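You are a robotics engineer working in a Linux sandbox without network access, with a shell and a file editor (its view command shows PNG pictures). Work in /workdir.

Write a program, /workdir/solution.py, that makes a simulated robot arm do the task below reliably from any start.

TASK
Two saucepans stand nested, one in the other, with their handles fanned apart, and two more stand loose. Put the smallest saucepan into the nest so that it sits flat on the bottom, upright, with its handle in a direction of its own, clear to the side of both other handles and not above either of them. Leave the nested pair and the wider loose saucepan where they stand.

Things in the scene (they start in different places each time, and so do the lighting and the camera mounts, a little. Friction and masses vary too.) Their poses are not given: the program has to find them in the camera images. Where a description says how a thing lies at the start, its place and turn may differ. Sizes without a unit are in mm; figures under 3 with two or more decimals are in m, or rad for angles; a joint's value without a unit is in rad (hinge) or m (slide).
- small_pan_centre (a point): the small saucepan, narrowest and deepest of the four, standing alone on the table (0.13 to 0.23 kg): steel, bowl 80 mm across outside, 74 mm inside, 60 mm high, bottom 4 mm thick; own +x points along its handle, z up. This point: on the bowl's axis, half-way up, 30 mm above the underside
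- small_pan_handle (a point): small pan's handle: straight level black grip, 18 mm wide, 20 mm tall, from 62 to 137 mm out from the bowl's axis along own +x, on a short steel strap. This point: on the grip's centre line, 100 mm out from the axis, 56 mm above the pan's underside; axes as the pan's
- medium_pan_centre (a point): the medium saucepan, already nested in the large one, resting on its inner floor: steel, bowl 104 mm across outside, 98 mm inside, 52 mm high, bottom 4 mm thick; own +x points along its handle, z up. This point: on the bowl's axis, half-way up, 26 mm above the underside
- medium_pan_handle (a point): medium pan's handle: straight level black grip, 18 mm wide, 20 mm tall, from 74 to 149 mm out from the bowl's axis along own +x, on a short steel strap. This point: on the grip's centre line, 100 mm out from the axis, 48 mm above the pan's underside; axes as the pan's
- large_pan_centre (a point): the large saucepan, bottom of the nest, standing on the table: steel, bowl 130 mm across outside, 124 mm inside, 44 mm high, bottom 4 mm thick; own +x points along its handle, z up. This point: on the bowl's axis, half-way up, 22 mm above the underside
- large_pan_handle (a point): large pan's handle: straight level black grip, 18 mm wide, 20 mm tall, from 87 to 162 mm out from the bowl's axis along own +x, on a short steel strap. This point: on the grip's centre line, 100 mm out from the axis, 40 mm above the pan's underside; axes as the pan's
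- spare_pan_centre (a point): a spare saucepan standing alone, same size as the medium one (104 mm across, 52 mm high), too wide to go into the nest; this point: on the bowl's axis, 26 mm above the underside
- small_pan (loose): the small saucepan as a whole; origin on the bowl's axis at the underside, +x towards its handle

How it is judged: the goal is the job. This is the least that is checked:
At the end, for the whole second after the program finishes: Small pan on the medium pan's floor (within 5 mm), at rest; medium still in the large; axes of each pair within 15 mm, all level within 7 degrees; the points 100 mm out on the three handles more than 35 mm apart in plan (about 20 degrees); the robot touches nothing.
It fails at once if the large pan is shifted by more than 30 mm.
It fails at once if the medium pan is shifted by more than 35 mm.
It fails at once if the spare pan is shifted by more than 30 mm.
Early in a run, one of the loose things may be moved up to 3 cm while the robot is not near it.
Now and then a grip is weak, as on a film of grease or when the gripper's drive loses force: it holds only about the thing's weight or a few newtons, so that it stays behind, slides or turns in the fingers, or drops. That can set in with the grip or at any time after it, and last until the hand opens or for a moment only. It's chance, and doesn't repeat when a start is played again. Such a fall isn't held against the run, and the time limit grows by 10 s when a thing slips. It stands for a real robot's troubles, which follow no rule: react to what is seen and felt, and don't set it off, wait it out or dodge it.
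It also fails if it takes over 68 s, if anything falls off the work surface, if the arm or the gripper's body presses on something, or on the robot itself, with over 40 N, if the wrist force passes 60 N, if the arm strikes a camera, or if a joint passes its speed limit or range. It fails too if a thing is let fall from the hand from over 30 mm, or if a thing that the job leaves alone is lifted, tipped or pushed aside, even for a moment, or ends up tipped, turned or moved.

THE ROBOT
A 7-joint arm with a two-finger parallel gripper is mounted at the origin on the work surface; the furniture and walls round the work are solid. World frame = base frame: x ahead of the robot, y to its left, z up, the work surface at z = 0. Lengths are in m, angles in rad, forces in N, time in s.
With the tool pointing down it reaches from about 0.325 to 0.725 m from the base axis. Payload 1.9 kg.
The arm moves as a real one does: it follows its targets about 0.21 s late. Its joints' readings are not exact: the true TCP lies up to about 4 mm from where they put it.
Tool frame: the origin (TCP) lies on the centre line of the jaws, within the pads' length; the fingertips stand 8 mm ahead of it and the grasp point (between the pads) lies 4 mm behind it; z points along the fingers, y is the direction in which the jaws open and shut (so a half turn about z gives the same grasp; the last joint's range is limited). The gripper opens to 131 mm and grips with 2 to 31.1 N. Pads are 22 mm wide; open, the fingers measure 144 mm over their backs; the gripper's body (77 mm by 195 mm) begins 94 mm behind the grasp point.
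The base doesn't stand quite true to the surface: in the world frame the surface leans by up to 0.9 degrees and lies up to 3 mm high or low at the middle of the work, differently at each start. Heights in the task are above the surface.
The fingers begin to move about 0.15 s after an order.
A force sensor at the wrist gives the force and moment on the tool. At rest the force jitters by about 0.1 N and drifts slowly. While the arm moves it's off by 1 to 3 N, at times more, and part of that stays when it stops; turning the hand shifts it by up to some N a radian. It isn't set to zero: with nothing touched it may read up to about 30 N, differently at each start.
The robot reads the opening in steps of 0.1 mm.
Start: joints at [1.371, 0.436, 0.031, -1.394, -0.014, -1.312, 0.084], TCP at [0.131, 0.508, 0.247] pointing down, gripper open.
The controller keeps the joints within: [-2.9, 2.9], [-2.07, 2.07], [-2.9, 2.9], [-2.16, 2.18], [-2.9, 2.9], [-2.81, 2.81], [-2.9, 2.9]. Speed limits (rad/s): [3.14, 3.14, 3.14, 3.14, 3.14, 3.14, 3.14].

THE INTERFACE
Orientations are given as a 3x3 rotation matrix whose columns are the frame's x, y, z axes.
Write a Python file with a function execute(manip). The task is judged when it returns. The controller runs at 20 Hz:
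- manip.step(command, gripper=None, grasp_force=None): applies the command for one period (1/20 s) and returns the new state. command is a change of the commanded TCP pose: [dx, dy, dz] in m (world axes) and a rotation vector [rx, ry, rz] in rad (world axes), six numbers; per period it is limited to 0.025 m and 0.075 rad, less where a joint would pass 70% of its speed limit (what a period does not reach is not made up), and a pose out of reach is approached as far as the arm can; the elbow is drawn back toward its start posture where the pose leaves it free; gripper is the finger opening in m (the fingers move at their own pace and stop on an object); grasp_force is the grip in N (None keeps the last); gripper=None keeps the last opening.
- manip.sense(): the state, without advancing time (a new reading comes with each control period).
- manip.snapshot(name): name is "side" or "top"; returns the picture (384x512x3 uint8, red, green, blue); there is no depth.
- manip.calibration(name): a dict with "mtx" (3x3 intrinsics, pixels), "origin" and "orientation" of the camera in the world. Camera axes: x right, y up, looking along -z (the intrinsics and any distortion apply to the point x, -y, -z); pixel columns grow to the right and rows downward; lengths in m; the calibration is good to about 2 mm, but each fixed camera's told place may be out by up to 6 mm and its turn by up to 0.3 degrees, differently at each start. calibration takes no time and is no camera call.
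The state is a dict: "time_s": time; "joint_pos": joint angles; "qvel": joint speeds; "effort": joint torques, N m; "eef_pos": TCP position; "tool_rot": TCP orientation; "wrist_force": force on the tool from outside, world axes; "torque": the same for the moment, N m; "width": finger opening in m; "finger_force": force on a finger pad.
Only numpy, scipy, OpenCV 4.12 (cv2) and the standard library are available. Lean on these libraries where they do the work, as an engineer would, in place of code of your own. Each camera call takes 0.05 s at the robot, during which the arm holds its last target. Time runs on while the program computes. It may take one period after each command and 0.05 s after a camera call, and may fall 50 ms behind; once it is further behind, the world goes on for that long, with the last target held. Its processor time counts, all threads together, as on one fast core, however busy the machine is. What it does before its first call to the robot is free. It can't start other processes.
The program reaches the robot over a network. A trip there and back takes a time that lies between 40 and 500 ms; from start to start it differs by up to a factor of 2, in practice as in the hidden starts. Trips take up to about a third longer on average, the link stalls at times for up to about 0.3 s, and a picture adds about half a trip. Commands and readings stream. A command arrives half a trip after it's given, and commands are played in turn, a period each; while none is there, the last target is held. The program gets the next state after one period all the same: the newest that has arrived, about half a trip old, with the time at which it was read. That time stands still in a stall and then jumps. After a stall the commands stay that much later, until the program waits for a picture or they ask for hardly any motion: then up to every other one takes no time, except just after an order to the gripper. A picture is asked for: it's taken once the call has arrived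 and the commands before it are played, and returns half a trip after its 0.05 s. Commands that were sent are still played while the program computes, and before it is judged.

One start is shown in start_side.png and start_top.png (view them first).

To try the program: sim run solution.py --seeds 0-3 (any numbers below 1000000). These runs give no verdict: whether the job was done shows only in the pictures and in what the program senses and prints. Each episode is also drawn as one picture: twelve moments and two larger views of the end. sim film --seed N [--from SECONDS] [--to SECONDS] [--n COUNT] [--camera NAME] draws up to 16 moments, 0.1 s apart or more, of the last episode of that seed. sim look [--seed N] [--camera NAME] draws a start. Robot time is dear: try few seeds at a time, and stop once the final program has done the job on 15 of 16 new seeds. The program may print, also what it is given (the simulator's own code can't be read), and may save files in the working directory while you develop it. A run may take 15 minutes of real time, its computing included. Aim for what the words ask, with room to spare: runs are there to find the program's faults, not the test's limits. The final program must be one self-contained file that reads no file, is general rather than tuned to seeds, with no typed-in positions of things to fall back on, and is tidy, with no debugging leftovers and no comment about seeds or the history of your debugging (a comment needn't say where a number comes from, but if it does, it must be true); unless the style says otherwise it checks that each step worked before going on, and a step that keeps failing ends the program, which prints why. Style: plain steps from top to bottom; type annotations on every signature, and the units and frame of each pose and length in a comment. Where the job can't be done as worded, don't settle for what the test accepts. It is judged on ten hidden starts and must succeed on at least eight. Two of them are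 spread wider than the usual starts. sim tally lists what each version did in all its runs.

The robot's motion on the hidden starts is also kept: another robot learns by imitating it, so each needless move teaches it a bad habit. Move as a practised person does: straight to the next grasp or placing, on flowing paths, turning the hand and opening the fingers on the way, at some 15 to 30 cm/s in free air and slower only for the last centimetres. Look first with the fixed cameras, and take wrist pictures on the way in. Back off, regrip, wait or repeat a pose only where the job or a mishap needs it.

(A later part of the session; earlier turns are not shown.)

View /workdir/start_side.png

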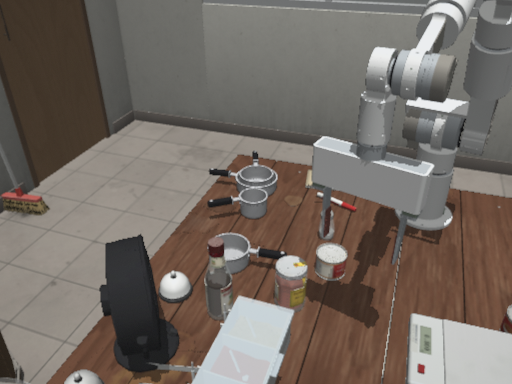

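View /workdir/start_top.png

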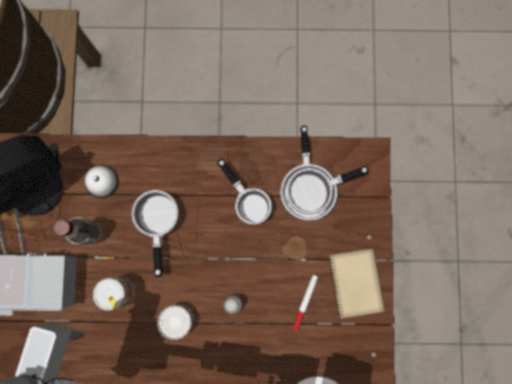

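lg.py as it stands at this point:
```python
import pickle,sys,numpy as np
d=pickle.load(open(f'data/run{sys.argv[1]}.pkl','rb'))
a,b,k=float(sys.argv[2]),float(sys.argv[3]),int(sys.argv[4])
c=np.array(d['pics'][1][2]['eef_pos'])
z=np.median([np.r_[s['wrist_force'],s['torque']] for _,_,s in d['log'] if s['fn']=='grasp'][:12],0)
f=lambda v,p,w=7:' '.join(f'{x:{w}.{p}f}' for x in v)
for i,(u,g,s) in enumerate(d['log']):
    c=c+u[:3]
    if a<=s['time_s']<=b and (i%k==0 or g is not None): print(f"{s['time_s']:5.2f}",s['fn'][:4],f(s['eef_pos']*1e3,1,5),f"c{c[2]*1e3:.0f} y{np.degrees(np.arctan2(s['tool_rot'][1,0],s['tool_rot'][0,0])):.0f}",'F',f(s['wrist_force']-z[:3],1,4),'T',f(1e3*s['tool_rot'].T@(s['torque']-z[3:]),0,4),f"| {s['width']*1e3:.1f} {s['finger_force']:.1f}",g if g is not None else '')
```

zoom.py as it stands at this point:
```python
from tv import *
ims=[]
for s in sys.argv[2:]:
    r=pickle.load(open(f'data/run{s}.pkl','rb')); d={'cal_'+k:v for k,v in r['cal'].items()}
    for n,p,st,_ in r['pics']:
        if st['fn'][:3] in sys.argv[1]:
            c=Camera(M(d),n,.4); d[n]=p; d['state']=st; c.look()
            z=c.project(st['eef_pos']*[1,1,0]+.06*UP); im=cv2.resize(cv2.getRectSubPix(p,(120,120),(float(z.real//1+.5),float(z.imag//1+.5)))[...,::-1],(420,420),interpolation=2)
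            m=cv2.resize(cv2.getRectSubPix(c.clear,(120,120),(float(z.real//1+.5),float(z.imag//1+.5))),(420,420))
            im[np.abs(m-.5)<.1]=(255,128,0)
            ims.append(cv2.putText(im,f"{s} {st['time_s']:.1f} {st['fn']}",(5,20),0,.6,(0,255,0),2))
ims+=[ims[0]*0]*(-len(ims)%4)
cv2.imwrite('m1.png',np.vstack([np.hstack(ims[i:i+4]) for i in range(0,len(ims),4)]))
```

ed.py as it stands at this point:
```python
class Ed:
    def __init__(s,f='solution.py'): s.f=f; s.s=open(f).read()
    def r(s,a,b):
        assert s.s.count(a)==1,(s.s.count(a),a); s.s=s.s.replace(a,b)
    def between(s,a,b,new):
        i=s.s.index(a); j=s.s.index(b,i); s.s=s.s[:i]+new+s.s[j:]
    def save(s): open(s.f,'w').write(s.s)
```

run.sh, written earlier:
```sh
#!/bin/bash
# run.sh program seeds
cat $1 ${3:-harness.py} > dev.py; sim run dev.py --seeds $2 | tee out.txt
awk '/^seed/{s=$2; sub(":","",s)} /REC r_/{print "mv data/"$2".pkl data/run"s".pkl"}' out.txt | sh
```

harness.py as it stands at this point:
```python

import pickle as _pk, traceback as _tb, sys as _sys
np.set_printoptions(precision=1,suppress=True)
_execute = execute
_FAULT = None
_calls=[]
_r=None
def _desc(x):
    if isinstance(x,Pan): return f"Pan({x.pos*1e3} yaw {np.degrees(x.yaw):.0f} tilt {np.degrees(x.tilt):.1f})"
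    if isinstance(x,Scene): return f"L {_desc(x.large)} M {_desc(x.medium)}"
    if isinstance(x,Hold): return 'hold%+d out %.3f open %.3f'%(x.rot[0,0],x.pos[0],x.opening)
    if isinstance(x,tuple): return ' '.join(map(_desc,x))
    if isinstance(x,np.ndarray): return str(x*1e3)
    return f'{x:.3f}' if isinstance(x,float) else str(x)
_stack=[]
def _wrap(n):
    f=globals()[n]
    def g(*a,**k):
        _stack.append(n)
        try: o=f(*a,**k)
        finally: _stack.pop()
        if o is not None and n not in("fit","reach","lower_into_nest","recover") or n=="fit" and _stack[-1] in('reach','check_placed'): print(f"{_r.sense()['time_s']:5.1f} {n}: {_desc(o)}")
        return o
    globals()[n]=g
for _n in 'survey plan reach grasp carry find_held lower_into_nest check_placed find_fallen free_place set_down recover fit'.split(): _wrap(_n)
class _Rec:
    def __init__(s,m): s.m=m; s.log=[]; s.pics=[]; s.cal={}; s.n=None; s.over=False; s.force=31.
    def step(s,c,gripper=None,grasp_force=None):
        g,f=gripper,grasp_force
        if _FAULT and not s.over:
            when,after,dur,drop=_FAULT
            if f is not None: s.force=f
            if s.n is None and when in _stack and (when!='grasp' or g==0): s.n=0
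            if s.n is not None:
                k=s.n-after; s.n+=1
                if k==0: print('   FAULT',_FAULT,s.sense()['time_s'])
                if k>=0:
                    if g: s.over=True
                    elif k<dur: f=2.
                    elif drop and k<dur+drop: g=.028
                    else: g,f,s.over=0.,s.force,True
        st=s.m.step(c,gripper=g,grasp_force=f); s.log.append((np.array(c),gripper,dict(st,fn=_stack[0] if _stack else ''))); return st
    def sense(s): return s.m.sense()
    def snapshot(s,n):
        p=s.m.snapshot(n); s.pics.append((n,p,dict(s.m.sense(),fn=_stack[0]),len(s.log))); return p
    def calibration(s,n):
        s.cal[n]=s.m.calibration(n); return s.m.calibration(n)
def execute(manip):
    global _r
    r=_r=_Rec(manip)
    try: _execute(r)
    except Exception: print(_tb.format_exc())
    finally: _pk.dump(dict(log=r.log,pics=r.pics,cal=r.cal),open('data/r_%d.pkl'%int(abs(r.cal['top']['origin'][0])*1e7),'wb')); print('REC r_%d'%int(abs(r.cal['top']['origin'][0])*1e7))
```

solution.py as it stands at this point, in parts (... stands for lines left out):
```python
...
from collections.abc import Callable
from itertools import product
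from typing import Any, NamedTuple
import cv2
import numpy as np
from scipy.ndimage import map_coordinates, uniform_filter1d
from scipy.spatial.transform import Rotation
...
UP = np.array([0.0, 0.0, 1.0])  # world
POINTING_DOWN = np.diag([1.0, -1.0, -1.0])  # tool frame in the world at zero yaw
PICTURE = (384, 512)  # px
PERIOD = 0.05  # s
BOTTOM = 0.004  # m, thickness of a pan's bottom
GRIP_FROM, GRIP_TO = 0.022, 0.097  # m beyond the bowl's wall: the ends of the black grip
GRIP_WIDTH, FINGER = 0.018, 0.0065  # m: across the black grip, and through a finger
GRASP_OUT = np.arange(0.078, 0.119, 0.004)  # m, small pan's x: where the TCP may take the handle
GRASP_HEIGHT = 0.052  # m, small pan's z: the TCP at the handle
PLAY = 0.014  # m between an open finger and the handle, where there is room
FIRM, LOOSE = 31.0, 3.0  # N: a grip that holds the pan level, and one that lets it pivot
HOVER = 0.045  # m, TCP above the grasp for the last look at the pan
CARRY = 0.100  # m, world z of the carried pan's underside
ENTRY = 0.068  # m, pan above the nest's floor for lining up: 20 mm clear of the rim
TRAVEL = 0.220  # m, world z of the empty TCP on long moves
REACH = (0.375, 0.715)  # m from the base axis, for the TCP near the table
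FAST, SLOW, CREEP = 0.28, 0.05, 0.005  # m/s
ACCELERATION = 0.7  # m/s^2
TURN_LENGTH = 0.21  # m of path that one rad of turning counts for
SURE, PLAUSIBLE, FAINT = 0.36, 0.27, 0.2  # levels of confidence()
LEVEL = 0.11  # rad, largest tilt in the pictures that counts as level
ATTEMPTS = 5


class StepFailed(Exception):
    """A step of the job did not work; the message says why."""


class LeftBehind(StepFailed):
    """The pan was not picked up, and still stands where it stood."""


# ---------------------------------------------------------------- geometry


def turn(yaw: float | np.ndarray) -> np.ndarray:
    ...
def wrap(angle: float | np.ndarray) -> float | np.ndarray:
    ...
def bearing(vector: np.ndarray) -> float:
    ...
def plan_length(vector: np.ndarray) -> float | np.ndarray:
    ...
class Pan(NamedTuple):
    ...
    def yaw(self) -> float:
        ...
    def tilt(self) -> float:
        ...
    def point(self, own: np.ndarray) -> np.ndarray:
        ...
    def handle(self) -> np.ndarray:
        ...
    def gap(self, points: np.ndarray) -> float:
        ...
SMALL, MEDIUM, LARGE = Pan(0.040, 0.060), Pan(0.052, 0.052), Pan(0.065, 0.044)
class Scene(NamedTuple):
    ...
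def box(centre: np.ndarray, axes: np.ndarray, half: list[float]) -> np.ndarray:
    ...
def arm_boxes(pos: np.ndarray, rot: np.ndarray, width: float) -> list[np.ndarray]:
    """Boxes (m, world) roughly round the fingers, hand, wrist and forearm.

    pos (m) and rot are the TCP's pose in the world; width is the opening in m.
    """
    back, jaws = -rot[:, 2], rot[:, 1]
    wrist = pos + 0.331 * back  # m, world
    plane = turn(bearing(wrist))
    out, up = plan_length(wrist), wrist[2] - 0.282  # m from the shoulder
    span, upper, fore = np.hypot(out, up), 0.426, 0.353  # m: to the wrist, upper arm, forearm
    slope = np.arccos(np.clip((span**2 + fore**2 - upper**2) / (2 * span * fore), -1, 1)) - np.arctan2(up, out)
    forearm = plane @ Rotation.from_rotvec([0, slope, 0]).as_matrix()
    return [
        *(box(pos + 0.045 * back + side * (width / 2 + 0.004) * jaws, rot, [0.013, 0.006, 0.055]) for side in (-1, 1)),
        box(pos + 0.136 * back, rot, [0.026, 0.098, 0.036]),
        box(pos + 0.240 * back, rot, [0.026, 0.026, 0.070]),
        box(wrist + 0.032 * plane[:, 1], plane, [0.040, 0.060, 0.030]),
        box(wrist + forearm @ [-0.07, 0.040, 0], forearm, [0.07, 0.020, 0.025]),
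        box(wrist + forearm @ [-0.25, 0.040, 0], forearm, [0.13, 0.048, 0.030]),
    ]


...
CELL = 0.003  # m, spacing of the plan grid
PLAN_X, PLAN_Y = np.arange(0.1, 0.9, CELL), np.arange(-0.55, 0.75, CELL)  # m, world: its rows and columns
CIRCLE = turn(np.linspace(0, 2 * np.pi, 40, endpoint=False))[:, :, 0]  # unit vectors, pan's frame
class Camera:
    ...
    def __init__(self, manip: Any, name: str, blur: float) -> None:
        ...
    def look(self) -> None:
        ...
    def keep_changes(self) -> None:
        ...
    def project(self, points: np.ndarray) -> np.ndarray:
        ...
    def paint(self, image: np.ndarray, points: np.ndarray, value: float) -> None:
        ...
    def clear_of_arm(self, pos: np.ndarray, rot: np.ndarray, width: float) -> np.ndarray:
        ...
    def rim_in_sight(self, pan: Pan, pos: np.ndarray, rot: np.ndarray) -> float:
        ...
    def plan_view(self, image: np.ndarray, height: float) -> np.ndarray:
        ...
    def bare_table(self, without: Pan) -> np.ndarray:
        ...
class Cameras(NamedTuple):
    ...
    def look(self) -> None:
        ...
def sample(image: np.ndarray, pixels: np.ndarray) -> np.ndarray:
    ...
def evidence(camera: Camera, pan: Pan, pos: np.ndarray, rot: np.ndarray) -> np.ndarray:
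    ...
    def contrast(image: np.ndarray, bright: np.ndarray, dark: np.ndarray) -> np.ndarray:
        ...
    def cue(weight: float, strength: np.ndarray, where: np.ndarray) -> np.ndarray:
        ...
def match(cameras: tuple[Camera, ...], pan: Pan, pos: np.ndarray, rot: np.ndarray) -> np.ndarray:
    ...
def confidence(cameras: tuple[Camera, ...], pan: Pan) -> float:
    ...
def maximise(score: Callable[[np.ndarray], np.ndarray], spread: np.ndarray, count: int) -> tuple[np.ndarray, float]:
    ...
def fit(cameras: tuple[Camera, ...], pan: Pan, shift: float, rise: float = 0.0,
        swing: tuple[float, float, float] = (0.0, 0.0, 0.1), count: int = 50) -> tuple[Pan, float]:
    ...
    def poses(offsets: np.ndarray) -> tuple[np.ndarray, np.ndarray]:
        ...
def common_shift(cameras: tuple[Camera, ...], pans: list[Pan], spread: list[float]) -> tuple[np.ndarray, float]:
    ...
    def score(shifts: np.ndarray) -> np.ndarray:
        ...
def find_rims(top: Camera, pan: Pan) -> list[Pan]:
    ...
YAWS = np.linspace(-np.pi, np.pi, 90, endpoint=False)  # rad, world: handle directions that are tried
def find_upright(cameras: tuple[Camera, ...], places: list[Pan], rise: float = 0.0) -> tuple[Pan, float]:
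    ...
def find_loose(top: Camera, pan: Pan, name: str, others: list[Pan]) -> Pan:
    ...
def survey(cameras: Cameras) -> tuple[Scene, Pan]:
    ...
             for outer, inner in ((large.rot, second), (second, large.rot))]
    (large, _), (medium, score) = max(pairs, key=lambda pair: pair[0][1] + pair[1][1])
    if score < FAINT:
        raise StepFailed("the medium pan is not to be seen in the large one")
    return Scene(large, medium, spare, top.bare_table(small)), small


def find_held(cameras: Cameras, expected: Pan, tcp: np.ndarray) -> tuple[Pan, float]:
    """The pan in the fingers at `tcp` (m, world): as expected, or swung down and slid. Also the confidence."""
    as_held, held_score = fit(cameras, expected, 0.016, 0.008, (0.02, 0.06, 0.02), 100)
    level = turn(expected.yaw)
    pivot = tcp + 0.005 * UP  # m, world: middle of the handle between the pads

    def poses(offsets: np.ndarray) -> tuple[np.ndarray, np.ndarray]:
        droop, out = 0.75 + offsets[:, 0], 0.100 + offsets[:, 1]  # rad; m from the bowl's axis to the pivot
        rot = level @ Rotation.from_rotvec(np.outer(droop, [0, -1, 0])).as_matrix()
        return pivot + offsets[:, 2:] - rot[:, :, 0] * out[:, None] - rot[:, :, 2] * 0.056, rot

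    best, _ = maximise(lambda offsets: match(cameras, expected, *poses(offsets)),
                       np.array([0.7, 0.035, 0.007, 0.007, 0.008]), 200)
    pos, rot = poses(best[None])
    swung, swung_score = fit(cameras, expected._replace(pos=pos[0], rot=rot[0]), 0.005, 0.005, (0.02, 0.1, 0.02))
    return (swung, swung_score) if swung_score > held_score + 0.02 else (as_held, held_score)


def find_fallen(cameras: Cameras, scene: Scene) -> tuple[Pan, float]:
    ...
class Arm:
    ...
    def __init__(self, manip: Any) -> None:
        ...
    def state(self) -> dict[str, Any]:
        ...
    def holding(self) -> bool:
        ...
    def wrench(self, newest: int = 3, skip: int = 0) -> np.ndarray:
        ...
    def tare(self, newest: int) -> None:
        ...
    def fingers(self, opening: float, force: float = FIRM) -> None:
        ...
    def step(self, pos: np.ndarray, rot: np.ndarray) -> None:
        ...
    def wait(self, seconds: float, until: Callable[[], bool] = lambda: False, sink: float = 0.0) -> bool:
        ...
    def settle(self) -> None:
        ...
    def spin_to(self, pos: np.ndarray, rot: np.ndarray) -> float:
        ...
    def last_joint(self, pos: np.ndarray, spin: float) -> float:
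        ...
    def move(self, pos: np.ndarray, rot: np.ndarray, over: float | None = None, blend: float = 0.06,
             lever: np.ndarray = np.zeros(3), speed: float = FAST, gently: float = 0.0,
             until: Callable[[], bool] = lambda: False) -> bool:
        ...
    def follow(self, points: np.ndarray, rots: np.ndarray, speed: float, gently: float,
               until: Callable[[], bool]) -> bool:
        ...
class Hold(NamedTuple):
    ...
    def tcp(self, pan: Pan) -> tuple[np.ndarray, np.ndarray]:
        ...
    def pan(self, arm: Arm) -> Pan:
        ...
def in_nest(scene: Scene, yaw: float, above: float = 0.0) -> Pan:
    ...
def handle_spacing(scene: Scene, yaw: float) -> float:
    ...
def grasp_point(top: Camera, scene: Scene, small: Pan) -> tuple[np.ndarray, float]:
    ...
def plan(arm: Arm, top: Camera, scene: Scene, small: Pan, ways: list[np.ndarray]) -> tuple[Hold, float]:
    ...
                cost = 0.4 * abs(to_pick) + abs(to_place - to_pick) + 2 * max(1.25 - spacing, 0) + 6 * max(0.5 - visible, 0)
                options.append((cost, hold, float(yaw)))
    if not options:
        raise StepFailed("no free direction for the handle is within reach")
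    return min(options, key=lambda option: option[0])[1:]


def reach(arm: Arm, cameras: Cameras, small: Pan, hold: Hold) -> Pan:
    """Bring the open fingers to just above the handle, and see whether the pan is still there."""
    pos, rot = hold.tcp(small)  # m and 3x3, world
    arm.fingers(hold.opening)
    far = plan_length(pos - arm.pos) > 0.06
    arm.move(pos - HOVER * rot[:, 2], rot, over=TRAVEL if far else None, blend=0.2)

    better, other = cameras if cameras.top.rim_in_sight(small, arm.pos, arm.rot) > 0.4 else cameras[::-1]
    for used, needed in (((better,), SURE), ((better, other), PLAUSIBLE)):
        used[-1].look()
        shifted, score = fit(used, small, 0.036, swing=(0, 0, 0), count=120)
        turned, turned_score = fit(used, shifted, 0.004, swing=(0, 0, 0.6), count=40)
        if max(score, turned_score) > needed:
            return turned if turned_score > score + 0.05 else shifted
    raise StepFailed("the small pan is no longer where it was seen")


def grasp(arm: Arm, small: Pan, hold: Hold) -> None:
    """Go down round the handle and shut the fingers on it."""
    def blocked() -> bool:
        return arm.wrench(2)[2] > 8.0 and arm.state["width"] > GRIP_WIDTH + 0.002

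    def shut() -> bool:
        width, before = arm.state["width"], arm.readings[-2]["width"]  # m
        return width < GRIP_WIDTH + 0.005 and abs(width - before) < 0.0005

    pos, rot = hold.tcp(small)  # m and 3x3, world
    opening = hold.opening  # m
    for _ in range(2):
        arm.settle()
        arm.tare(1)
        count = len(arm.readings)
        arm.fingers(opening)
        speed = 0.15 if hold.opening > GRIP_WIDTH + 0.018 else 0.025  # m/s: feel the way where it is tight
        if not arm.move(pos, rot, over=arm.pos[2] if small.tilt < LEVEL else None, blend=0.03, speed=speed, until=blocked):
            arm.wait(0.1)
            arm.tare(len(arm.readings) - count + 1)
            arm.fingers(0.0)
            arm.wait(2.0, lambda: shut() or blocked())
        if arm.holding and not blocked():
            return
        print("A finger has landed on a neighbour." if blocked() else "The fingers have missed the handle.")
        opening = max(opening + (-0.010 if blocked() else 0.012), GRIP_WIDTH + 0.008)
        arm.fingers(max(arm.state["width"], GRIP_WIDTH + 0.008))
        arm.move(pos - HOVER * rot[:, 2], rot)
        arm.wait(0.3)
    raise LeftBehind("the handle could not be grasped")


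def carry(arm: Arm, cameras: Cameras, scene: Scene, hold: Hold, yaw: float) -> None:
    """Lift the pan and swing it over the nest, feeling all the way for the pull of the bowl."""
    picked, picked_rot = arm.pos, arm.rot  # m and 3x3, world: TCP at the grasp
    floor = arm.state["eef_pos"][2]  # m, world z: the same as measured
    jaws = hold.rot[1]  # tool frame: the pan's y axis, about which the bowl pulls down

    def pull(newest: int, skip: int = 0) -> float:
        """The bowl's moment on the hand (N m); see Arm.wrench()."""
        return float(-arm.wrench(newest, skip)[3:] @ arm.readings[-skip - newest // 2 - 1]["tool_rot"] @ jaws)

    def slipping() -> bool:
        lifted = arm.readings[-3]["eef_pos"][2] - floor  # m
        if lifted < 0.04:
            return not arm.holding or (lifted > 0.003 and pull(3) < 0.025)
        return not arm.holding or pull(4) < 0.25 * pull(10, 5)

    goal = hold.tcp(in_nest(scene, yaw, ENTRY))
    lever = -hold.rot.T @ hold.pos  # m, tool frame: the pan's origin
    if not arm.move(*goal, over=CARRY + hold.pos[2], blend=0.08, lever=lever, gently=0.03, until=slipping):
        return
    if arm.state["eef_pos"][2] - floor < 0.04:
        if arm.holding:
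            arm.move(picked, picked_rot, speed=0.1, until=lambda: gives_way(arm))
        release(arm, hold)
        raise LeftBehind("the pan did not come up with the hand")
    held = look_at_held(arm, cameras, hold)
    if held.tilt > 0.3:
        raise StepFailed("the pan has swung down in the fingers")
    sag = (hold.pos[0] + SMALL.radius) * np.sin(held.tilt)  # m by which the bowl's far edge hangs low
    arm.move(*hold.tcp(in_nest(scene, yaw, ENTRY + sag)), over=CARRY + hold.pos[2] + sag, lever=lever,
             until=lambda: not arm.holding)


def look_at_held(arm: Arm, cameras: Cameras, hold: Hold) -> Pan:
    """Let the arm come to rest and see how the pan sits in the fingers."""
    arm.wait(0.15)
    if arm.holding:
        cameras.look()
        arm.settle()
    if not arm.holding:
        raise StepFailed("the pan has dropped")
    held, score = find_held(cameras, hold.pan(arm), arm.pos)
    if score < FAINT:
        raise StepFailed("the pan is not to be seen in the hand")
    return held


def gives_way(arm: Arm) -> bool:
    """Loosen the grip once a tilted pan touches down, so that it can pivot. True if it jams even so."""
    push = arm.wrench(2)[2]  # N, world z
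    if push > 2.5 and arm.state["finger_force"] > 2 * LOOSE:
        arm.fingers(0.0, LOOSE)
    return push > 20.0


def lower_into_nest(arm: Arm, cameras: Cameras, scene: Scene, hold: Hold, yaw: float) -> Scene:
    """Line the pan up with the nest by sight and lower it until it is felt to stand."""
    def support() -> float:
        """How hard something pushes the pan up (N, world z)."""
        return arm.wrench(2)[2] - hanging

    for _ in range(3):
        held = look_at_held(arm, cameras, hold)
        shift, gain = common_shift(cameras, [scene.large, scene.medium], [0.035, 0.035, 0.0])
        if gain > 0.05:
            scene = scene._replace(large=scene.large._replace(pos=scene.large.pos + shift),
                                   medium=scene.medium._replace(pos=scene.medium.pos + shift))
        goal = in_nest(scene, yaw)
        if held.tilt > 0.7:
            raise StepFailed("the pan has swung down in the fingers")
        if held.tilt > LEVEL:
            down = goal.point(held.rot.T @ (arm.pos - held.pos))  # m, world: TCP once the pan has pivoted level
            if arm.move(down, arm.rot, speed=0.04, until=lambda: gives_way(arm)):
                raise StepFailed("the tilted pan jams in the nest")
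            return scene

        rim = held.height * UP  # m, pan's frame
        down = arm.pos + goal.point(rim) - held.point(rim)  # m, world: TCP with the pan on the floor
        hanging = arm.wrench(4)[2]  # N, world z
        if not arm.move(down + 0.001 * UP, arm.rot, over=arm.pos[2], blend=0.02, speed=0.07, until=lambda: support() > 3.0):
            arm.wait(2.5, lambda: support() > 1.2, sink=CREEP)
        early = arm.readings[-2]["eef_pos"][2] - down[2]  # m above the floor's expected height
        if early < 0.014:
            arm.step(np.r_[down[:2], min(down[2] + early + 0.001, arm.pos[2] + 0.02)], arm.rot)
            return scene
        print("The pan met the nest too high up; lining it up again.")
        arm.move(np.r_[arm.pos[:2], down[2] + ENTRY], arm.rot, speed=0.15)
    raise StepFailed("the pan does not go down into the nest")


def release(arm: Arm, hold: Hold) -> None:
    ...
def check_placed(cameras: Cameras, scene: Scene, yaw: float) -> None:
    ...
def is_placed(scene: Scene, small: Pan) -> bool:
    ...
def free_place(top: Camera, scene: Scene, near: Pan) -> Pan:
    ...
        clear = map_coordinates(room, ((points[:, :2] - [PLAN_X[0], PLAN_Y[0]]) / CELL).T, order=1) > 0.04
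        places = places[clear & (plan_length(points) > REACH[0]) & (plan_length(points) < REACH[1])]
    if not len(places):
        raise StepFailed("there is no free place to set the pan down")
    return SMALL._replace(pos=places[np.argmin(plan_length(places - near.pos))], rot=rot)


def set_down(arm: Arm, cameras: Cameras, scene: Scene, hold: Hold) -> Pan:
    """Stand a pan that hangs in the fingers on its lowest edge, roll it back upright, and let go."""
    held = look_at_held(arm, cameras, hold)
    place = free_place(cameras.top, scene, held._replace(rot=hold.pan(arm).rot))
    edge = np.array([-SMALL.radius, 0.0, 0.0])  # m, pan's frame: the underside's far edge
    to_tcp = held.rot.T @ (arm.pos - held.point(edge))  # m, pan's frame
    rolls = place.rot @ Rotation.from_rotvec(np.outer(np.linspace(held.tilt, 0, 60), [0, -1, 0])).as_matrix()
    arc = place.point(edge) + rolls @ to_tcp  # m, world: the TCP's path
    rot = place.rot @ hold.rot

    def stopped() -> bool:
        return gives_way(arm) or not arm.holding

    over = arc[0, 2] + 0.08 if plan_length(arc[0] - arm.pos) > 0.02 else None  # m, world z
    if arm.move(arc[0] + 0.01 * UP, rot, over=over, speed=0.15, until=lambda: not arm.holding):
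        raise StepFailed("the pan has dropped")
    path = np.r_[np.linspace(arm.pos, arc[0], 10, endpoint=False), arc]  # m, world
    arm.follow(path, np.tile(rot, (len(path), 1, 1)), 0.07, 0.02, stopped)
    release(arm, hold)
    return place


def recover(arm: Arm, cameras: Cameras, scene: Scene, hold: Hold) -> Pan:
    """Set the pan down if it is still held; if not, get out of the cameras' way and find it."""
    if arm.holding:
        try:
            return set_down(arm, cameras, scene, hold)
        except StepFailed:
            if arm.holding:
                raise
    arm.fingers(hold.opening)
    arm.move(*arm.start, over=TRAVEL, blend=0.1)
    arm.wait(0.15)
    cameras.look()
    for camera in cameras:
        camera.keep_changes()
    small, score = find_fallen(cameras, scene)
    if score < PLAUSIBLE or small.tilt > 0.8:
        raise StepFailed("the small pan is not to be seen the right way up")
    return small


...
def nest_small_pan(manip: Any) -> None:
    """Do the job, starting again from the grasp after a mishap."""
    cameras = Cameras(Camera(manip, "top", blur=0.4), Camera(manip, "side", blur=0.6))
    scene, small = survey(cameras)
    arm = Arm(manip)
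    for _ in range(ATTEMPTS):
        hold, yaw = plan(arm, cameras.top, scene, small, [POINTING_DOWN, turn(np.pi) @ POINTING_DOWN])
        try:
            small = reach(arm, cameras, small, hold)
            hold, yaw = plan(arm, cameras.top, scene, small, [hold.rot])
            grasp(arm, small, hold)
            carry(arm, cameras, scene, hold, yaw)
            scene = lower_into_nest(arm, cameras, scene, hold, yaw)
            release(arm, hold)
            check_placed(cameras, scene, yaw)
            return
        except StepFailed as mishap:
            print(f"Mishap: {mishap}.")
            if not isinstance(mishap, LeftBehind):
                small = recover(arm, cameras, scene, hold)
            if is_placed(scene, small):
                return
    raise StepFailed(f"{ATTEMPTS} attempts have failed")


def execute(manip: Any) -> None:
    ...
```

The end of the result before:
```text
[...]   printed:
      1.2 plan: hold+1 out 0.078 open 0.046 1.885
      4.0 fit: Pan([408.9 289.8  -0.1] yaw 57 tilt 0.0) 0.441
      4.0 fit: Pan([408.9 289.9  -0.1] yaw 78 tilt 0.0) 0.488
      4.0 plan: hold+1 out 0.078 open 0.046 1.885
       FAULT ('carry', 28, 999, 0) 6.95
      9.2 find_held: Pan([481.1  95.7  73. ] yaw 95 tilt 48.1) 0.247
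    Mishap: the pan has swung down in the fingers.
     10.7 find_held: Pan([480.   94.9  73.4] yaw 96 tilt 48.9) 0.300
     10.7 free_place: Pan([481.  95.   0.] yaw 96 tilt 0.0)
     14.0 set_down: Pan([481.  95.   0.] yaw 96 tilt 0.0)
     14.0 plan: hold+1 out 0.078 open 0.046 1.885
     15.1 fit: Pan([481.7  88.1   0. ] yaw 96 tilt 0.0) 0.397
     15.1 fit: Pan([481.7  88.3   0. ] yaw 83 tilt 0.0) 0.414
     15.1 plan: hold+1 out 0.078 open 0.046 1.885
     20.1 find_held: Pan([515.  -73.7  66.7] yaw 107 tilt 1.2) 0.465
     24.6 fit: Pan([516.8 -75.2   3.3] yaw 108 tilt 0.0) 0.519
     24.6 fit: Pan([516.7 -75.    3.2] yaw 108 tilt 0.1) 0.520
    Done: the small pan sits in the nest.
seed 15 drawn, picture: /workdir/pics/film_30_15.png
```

```bash
cd /workdir; python3 lg.py 11 6.3 9.2 2; python3 zoom.py rea,low 11 14 13; python3 -c "
import pickle,cv2,numpy as np
r=pickle.load(open('data/run13.pkl','rb'))['pics']
cv2.imwrite('m2.png',np.hstack([cv2.resize(r[-2][1][100:300,140:400,::-1],None,fx=3.5,fy=3.5,interpolation=2),cv2.resize(r[-1][1][110:310,140:340,::-1],None,fx=3.5,fy=3.5,interpolation=2)]))"
```

View /workdir/m1.png

View /workdir/m2.png

```text
 6.33 gras 524.9 198.8  50.2 c43 y-35 F -0.1  0.0  0.0 T   25   17   -4 | 19.2 1.9 
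 6.39 carr 524.9 198.8  50.2 c47 y-35 F -0.3  0.2 -0.2 T   32   27   15 | 19.2 1.9 
 6.51 carr 525.2 199.0  50.3 c52 y-35 F  0.0  0.6 -0.3 T  111   10   56 | 18.5 2.0 
 6.61 carr 524.9 198.6  50.4 c57 y-35 F -0.4  0.3  0.1 T   30  -48   -9 | 18.0 2.0 
 6.72 carr 524.9 198.6  50.5 c61 y-35 F -0.3 -0.2  0.0 T  -22    3  -18 | 18.0 2.0 
 6.81 carr 524.9 198.6  50.4 c66 y-35 F -0.4  0.1  0.1 T  -36  -16  -18 | 18.0 2.0 
 6.91 carr 524.9 198.6  50.5 c71 y-35 F -0.1 -0.1 -0.2 T  -32  -21   -9 | 18.0 2.0 
 7.04 carr 524.9 198.6  52.3 c77 y-35 F -0.1  0.2 -0.6 T  -16    8  -13 | 18.0 2.0 
 7.13 carr 524.6 198.6  55.7 c90 y-35 F -0.3  0.1 -0.6 T   38   17   15 | 18.0 2.0 
 7.22 carr 524.6 198.7  59.8 c98 y-35 F -0.3 -0.0 -0.8 T   -2   14   12 | 18.0 2.0 
 7.33 carr 524.8 198.6  64.7 c91 y-35 F -0.4 -0.3 -1.0 T  -42    2  -15 | 18.0 2.0 
 7.42 carr 524.9 198.7  69.6 c81 y-35 F -0.5 -0.2 -0.7 T  -33   -1    5 | 17.8 2.0 
 7.53 carr 525.3 198.9  74.7 c71 y-35 F -0.1 -0.1 -0.3 T    4   17    7 | 3.3 0.0 
 7.62 carr 524.9 198.8  79.6 c61 y-35 F -0.2  0.1 -0.5 T  -11    4    4 | 0.5 0.0 
 7.72 carr 524.6 198.7  88.2 c51 y-35 F -0.2  0.3 -0.3 T  -10    4  -14 | 0.5 0.0 
 7.83 carr 526.5 199.1  99.7 c44 y-35 F  0.4  0.2  1.0 T   22   24    0 | 0.5 0.0 
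 7.92 carr 526.1 199.1  99.7 c43 y-35 F -0.2 -0.1 -0.1 T  -33   10  -12 | 0.5 0.0 0.046
 8.02 carr 525.9 199.3  94.6 c43 y-35 F -0.2  0.2  0.4 T    8    9  -10 | 0.5 0.0 
 8.14 carr 525.1 198.9  83.3 c43 y-35 F  0.4  0.1 -0.5 T    3    7    6 | 0.5 0.0 
 8.22 carr 525.0 198.9  75.4 c43 y-35 F  0.1 -0.1  0.3 T   -2    9   -1 | 0.5 0.0 
 8.32 carr 526.8 198.3  67.8 c43 y-35 F  1.1 -0.5  2.7 T   38  192    4 | 0.5 1.2 
 8.38 carr 526.6 198.0  62.7 c43 y-35 F  0.3 -1.1  1.7 T    9  187    2 | 0.4 0.8 
 8.50 carr 524.0 199.0  53.4 c43 y-35 F  0.3 -0.1 -0.2 T   -5   68    3 | 0.4 0.4 
 8.63 carr 525.0 199.1  51.8 c43 y-35 F -0.2  0.2  1.7 T  -15  -17    5 | 18.6 0.9 
 8.73 carr 525.0 199.2  51.1 c44 y-35 F -0.1  0.2  0.6 T   29   19    0 | 38.9 0.3 
 8.74 carr 525.0 199.2  51.0 c52 y-35 F -0.1  0.2  0.7 T   20   35   -4 | 40.1 0.4 
 8.83 carr 525.0 199.0  50.7 c66 y-35 F  0.0  0.1  1.2 T   33   -5   14 | 45.1 0.4 
 8.93 carr 525.0 199.0  50.4 c80 y-35 F -0.1 -0.1  2.3 T  -26  -50    2 | 45.9 0.9 
 9.13 carr 524.9 198.8  50.3 c87 y-35 F -0.4  0.0  2.8 T  -50  -81   21 | 46.0 1.2
```

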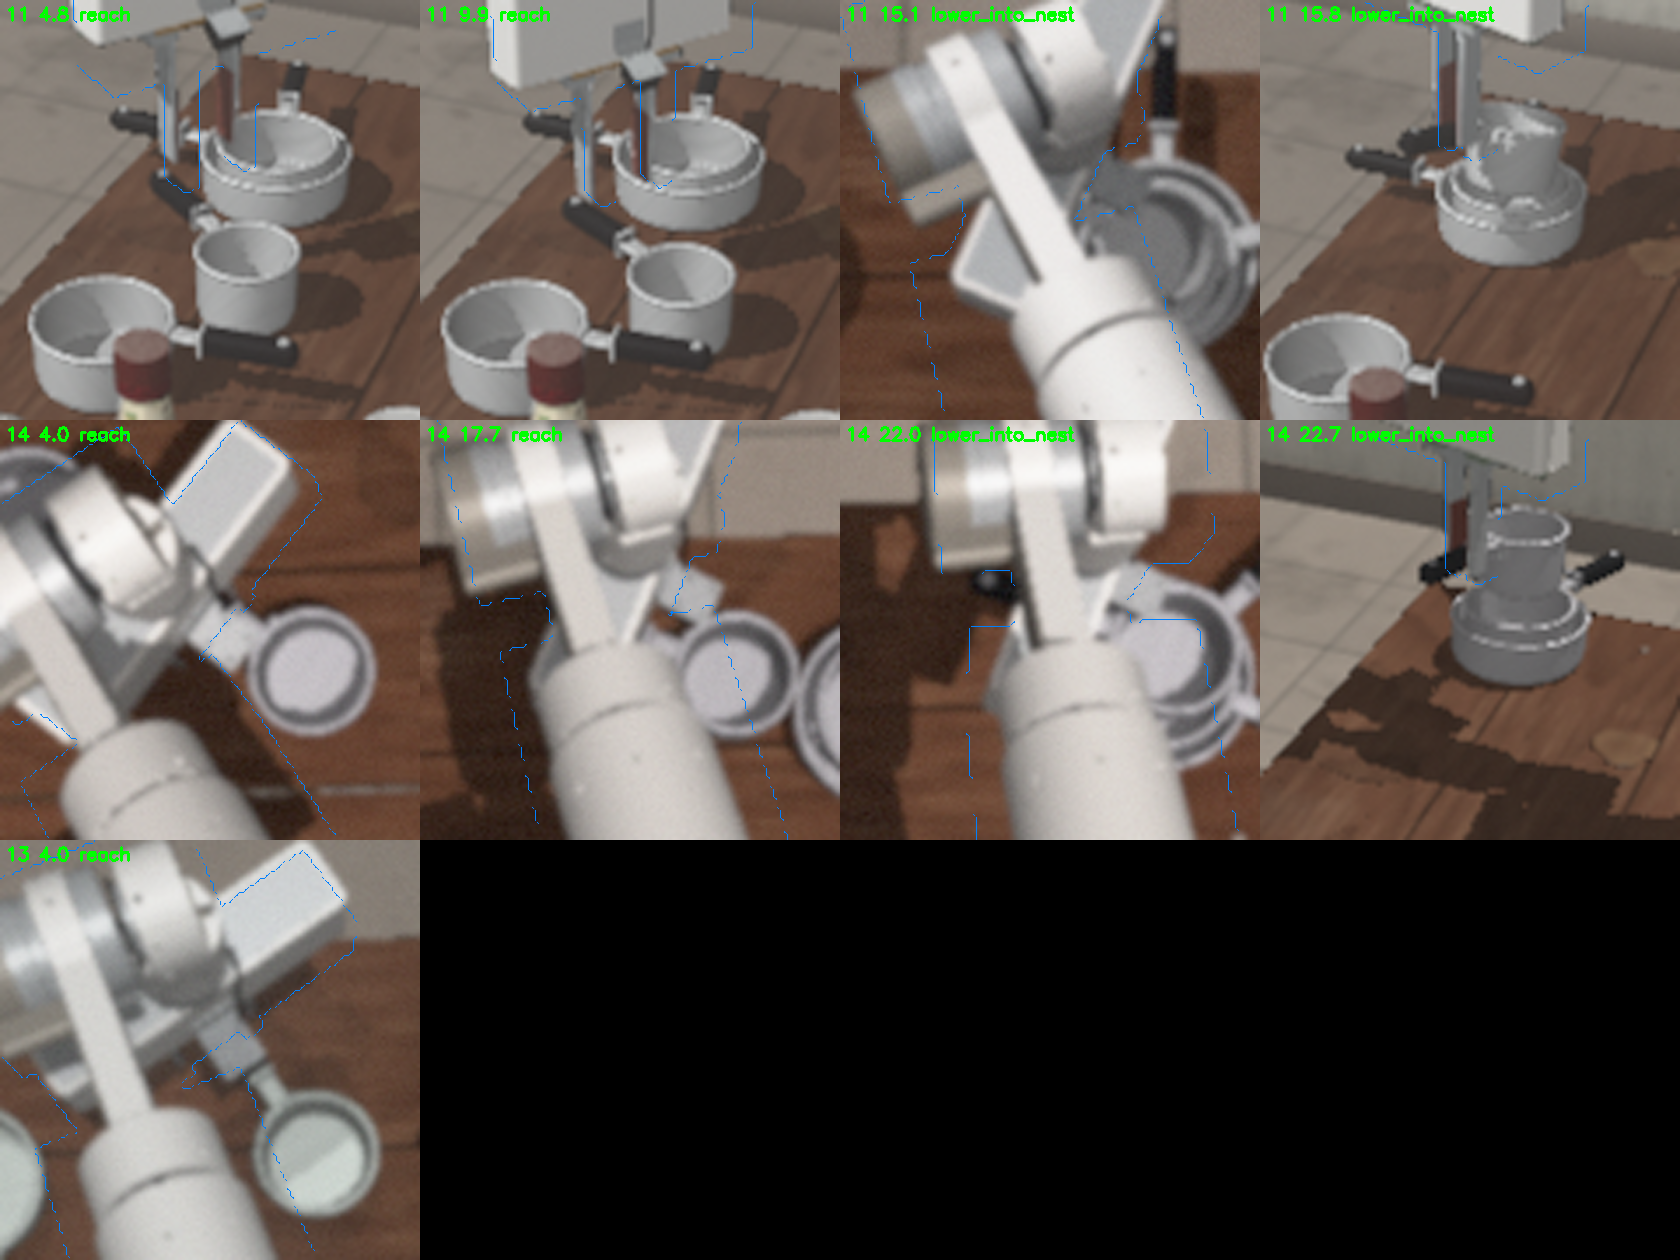

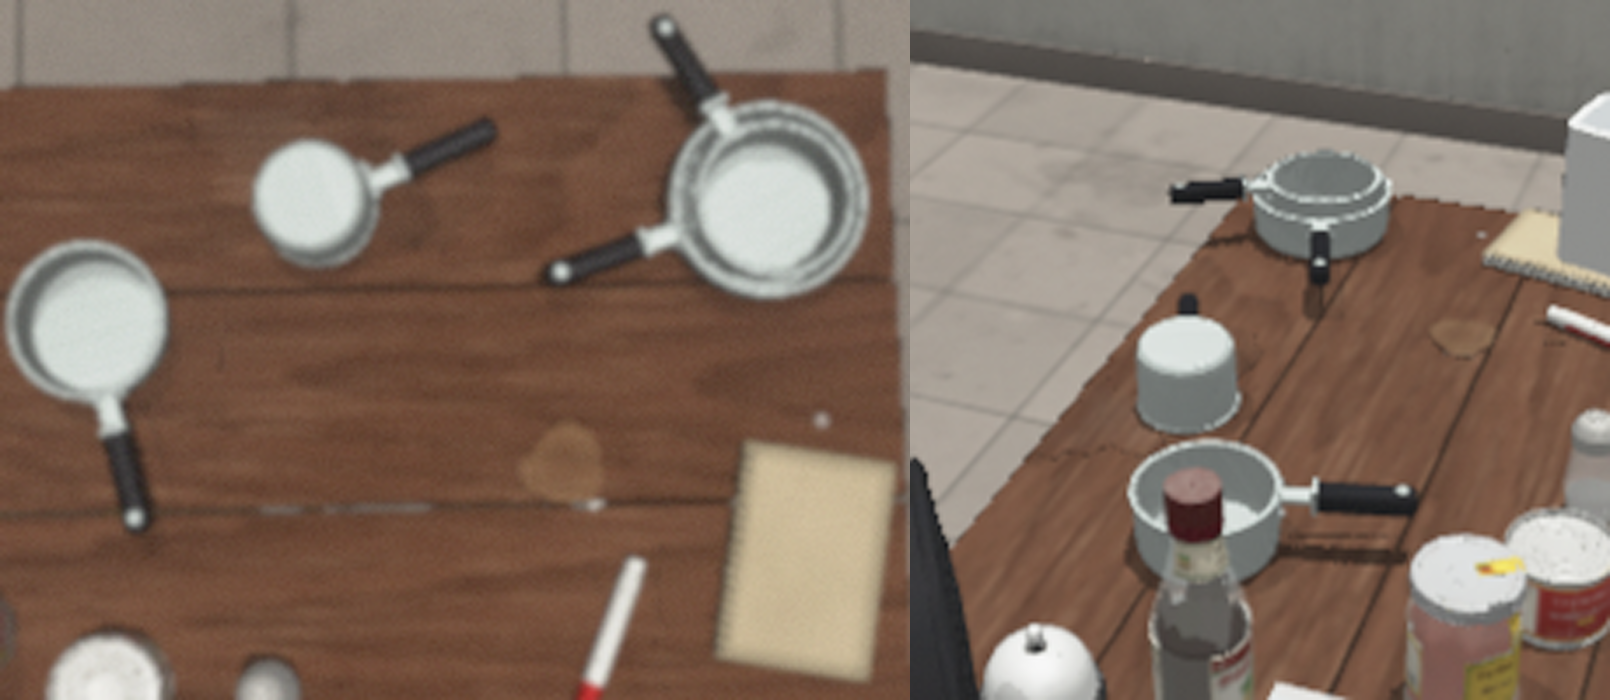

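```bash
cd /workdir; python3 - <<'E'
from ed import Ed
e=Ed()
e.r("        box(pos + 0.240 * back","        box(pos + 0.115 * back - 0.040 * rot[:, 0], rot, [0.015, 0.016, 0.022]),\n        box(pos + 0.240 * back")
e.r("round the fingers, hand, wrist and forearm","round the fingers, the hand and its bracket, the wrist and the forearm")
e.r("def reach(arm: Arm, cameras: Cameras, small: Pan, hold: Hold) -> Pan:\n    \"\"\"Bring the open fingers to just above the handle, and see whether the pan is still there.\"\"\"",
'''def reach(arm: Arm, cameras: Cameras, small: Pan, hold: Hold, handled: bool) -> Pan:
    """Bring the open fingers to just above the handle, and see where the pan is by now.

    One clear picture will do, unless the pan has been `handled` and so may have turned.
    """''')
e.between("    for used, needed in","def grasp(",'''    better.look()
    seen, score = fit((better,), small, 0.036, swing=(0, 0, 0), count=120)
    if score > SURE and not handled:
        return seen

    other.look()
    seen, _ = fit(cameras, small, 0.040, swing=(0, 0, 0), count=150)
    turned, _ = fit(cameras, seen, 0.004, swing=(0, 0, 0.7), count=40)
    gain = np.diff(match(cameras, small, np.array([seen.pos, turned.pos]), np.array([seen.rot, turned.rot])))[0]
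    seen = turned if gain > 0.035 else seen
    if confidence(cameras, seen) < FAINT + 0.03:
        raise StepFailed("the small pan is no longer where it was seen")
    return seen


''')
e.r("speed=0.1, until=lambda: gives_way(arm))","speed=0.1, until=lambda: not arm.holding or gives_way(arm))")
e.r("gently=0.03,","gently=0.035,")
e.between("    held, score = find_held(","def gives_way",'''    return find_held(cameras, hold.pan(arm), arm.pos)


''')
e.r("tcp: np.ndarray) -> tuple[Pan, float]:","tcp: np.ndarray) -> Pan:")
e.r("swung down and slid. Also the confidence.","swung down and slid.")
e.r("    return (swung, swung_score) if swung_score > held_score + 0.02 else (as_held, held_score)","    return swung if swung_score > max(held_score + 0.02, FAINT) else as_held")
e.r('''class LeftBehind(''','''class SwungDown(StepFailed):
    """The pan hangs tilted in the fingers."""

    def __init__(self, held: "Pan") -> None:
        super().__init__("the pan has swung down in the fingers")
        self.held = held


class LeftBehind(''')
e.s=e.s.replace('raise StepFailed("the pan has swung down in the fingers")','raise SwungDown(held)')
e.r("def set_down(arm: Arm, cameras: Cameras, scene: Scene, hold: Hold) -> Pan:","def set_down(arm: Arm, top: Camera, scene: Scene, hold: Hold, held: Pan) -> Pan:")
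e.r("    held = look_at_held(arm, cameras, hold)\n    place = free_place(cameras.top,","    place = free_place(top,")
e.r("def recover(arm: Arm, cameras: Cameras, scene: Scene, hold: Hold) -> Pan:","def recover(arm: Arm, cameras: Cameras, scene: Scene, hold: Hold, mishap: StepFailed) -> Pan:")
e.r("            return set_down(arm, cameras, scene, hold)","            held = mishap.held if isinstance(mishap, SwungDown) else look_at_held(arm, cameras, hold)\n            return set_down(arm, cameras.top, scene, hold, held)")
e.r("recover(arm, cameras, scene, hold)\n","recover(arm, cameras, scene, hold, mishap)\n")
e.r("for _ in range(ATTEMPTS)","for attempt in range(ATTEMPTS)")
e.r("reach(arm, cameras, small, hold)\n","reach(arm, cameras, small, hold, handled=attempt > 0)\n")
e.r("    for _ in range(3):\n        held","    for by_sight in (True, False, True):\n        held")
e.r("        hanging = arm","        if not by_sight:\n            down[:2] = goal.point(hold.pos)[:2]\n        hanging = arm")
e.save()
e=Ed('harness.py')
e.r("_stack[-1] in('reach','check_placed')","_stack[-1] in('reach','check_placed','find_held')")
e.r('n not in("fit",','n not in("fit","find_held",')
e.save()
E
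./run.sh solution.py 100-107 | grep -v -E "REC|drawn"
```

```text
seed 100: ran (15.25 s, 0.37 s of it while the program computed)
  peaks (forces smoothed over 0.04 s; joint_speed as a share of its limit): {'wrist_N': 5.32, 'joint_speed': 0.33}
  printed:
      1.0 survey: L Pan([ 543.8 -100.5    1.5] yaw -109 tilt 0.0) M Pan([ 543.  -102.1    7. ] yaw -170 tilt 0.0) Pan([598.3 264.3  -1.4] yaw 171 tilt 0.0)
      1.0 plan: hold-1 out 0.078 open 0.046 1.885
      4.0 fit: Pan([598.1 263.4  -1.4] yaw 171 tilt 0.0) 0.378
      4.0 plan: hold-1 out 0.078 open 0.046 1.187
      9.6 fit: Pan([ 540.6 -109.3   82.3] yaw 69 tilt 1.2) 0.440
      9.7 fit: Pan([ 540.7 -109.    83. ] yaw 69 tilt 1.2) 0.439
     13.7 fit: Pan([ 541.6 -103.7   10.9] yaw 69 tilt 0.0) 0.482
     13.8 fit: Pan([ 540.  -104.3   11.6] yaw 69 tilt 1.7) 0.494
    Done: the small pan sits in the nest.
seed 101: ran (14.94 s, 0.38 s of it while the program computed)
  peaks (forces smoothed over 0.04 s; joint_speed as a share of its limit): {'wrist_N': 8.28, 'joint_speed': 0.29}
  printed:
      0.9 survey: L Pan([565.5 -51.    4.2] yaw -8 tilt 0.0) M Pan([563.7 -48.9   8.5] yaw -79 tilt 0.0) Pan([398.6 319.6  -2.2] yaw 44 tilt 0.0)
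      0.9 plan: hold+1 out 0.078 open 0.046 1.326
      3.4 fit: Pan([398.6 319.3  -2.2] yaw 44 tilt 0.0) 0.504
      3.4 plan: hold+1 out 0.078 open 0.046 1.326
      8.7 fit: Pan([561.9 -49.   80.3] yaw 75 tilt 1.4) 0.567
      8.8 fit: Pan([561.9 -48.9  80.7] yaw 75 tilt 1.4) 0.563
     13.5 fit: Pan([563.9 -50.   11.8] yaw 75 tilt 0.0) 0.590
     13.5 fit: Pan([564.7 -50.8  12.2] yaw 75 tilt 1.1) 0.592
    Done: the small pan sits in the nest.
seed 102: ran (15.99 s, 0.38 s of it while the program computed)
  peaks (forces smoothed over 0.04 s; joint_speed as a share of its limit): {'wrist_N': 11.26, 'joint_speed': 0.45}
  printed:
      1.0 survey: L Pan([463.2 -17.6  -1.6] yaw 33 tilt 0.0) M Pan([464.3 -17.7   1.1] yaw -36 tilt 0.0) Pan([493.2 214.1  -0. ] yaw -86 tilt 0.0)
      1.0 plan: hold-1 out 0.078 open 0.046 -1.885
      4.2 fit: Pan([470.8 211.2  -0. ] yaw -86 tilt 0.0) 0.487
      4.2 plan: hold-1 out 0.078 open 0.046 -1.885
      9.7 fit: Pan([466.5 -15.8  71.1] yaw -108 tilt 1.3) 0.287
      9.9 fit: Pan([466.6 -15.7  71.3] yaw -108 tilt 1.2) 0.286
     14.5 fit: Pan([465.5 -19.1   4.6] yaw -105 tilt 0.0) 0.472
     14.5 fit: Pan([463.8 -18.2   4.9] yaw -104 tilt 1.5) 0.478
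    Done: the small pan sits in the nest.
seed 103: ran (17.47 s, 0.38 s of it while the program computed)
  peaks (forces smoothed over 0.04 s; joint_speed as a share of its limit): {'wrist_N': 16.86, 'joint_speed': 0.77}
  printed:
      1.4 survey: L Pan([513.9  -7.3  -1.1] yaw -44 tilt 0.0) M Pan([513.4 -10.3   2.9] yaw -111 tilt 0.0) Pan([559.3 346.7   0.3] yaw -52 tilt 0.0)
      1.4 plan: hold+1 out 0.078 open 0.035 1.187
      4.8 fit: Pan([545.5 336.8   0.3] yaw -52 tilt 0.0) 0.607
      4.8 plan: hold+1 out 0.078 open 0.046 1.187
     11.5 fit: Pan([520.7   8.1  67.2] yaw 67 tilt 3.6) 0.369
     11.6 fit: Pan([521.4  10.   65. ] yaw 67 tilt 6.3) 0.400
     15.9 fit: Pan([512.2  -8.5   6.5] yaw 69 tilt 0.0) 0.518
     15.9 fit: Pan([511.9  -8.4   6.5] yaw 69 tilt 0.2) 0.518
    Done: the small pan sits in the nest.
seed 104: ran (18.99 s, 0.48 s of it while the program computed)
  peaks (forces smoothed over 0.04 s; joint_speed as a share of its limit): {'wrist_N': 5.65, 'joint_speed': 0.4}
  printed:
      0.9 survey: L Pan([545.1 -92.    0.1] yaw 170 tilt 0.0) M Pan([544.1 -92.6   4.3] yaw 38 tilt 0.0) Pan([438.9 225.7  -0.2] yaw 82 tilt 0.0)
      0.9 plan: hold+1 out 0.078 open 0.046 1.745
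      3.4 fit: Pan([438.6 225.5  -0.2] yaw 82 tilt 0.0) 0.480
      3.4 plan: hold+1 out 0.078 open 0.046 1.745
    Mishap: the pan did not come up with the hand.
      7.1 plan: hold+1 out 0.078 open 0.046 1.745
      7.6 fit: Pan([434.5 227.5  -0.2] yaw 82 tilt 0.0) 0.483
      8.0 fit: Pan([434.7 227.6  -0.2] yaw 82 tilt 0.0) 0.605
      8.0 fit: Pan([434.7 227.6  -0.2] yaw 82 tilt 0.0) 0.607
      8.0 plan: hold+1 out 0.078 open 0.046 1.745
     12.9 fit: Pan([541.9 -91.8  75.5] yaw 101 tilt 0.3) 0.330
     13.0 fit: Pan([542.8 -91.5  75.7] yaw 101 tilt 1.2) 0.331
     17.5 fit: Pan([542.7 -93.3   6. ] yaw 101 tilt 0.0) 0.494
     17.5 fit: Pan([541.6 -92.9   5.8] yaw 101 tilt 1.1) 0.497
    Done: the small pan sits in the nest.
seed 105: ran (15.31 s, 0.37 s of it while the program computed)
  peaks (forces smoothed over 0.04 s; joint_speed as a share of its limit): {'wrist_N': 7.0, 'joint_speed': 0.28}
  printed:
      1.0 survey: L Pan([547.9 -61.   -1.2] yaw -174 tilt 0.0) M Pan([549.4 -61.5   3. ] yaw 16 tilt 0.0) Pan([539.1 204.1  -0.5] yaw -119 tilt 0.0)
      1.0 plan: hold-1 out 0.078 open 0.046 -1.745
      4.0 fit: Pan([550.2 227.5  -0.5] yaw -119 tilt 0.0) 0.600
      4.0 plan: hold-1 out 0.078 open 0.046 -1.745
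      9.3 fit: Pan([550.8 -64.6  71.6] yaw -101 tilt 1.8) 0.386
      9.4 fit: Pan([551.3 -64.3  70.5] yaw -100 tilt 1.3) 0.388
     13.8 fit: Pan([548.4 -62.9   6.3] yaw -96 tilt 0.0) 0.441
     13.8 fit: Pan([546.3 -62.1   5.3] yaw -95 tilt 2.5) 0.436
    Done: the small pan sits in the nest.
seed 106: ran (15.72 s, 0.37 s of it while the program computed)
  peaks (forces smoothed over 0.04 s; joint_speed as a share of its limit): {'wrist_N': 3.8, 'joint_speed': 0.31}
  printed:
      0.8 survey: L Pan([533.3 -87.5   0.3] yaw 164 tilt 0.0) M Pan([530.4 -84.4   5.3] yaw 90 tilt 0.0) Pan([586.7 201.5   0.5] yaw 106 tilt 0.0)
      0.8 plan: hold+1 out 0.078 open 0.046 -1.047
      4.1 fit: Pan([611.3 191.9   0.5] yaw 106 tilt 0.0) 0.413
      4.1 plan: hold+1 out 0.078 open 0.046 -1.047
     10.2 fit: Pan([531.3 -95.4  79.8] yaw -61 tilt 1.3) 0.270
     10.3 fit: Pan([522.2 -54.4  68.1] yaw -60 tilt 3.0) 0.159
     14.3 fit: Pan([530.  -84.9   8.7] yaw -58 tilt 0.0) 0.349
     14.3 fit: Pan([530.4 -84.9   8.6] yaw -59 tilt 0.3) 0.349
    Done: the small pan sits in the nest.
seed 107: ran (14.37 s, 0.37 s of it while the program computed)
  peaks (forces smoothed over 0.04 s; joint_speed as a share of its limit): {'wrist_N': 7.05, 'joint_speed': 0.47}
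  printed:
      1.0 survey: L Pan([519.6 -25.9   2.3] yaw -2 tilt 0.0) M Pan([519.4 -28.    7. ] yaw -62 tilt 0.0) Pan([369.3 277.6  -0.7] yaw 10 tilt 0.0)
      1.0 plan: hold+1 out 0.078 open 0.046 1.187
      3.8 fit: Pan([368.4 278.   -0.7] yaw 10 tilt 0.0) 0.590
      3.8 plan: hold+1 out 0.078 open 0.046 1.187
      8.8 fit: Pan([515.6 -32.6  81.3] yaw 67 tilt 1.0) 0.423
      8.9 fit: Pan([515.5 -32.5  81.3] yaw 67 tilt 1.1) 0.423
     12.9 fit: Pan([520.7 -29.8  10.8] yaw 67 tilt 0.0) 0.516
     12.9 fit: Pan([519.9 -30.6  10.6] yaw 67 tilt 1.1) 0.518
    Done: the small pan sits in the nest.
8 run
```

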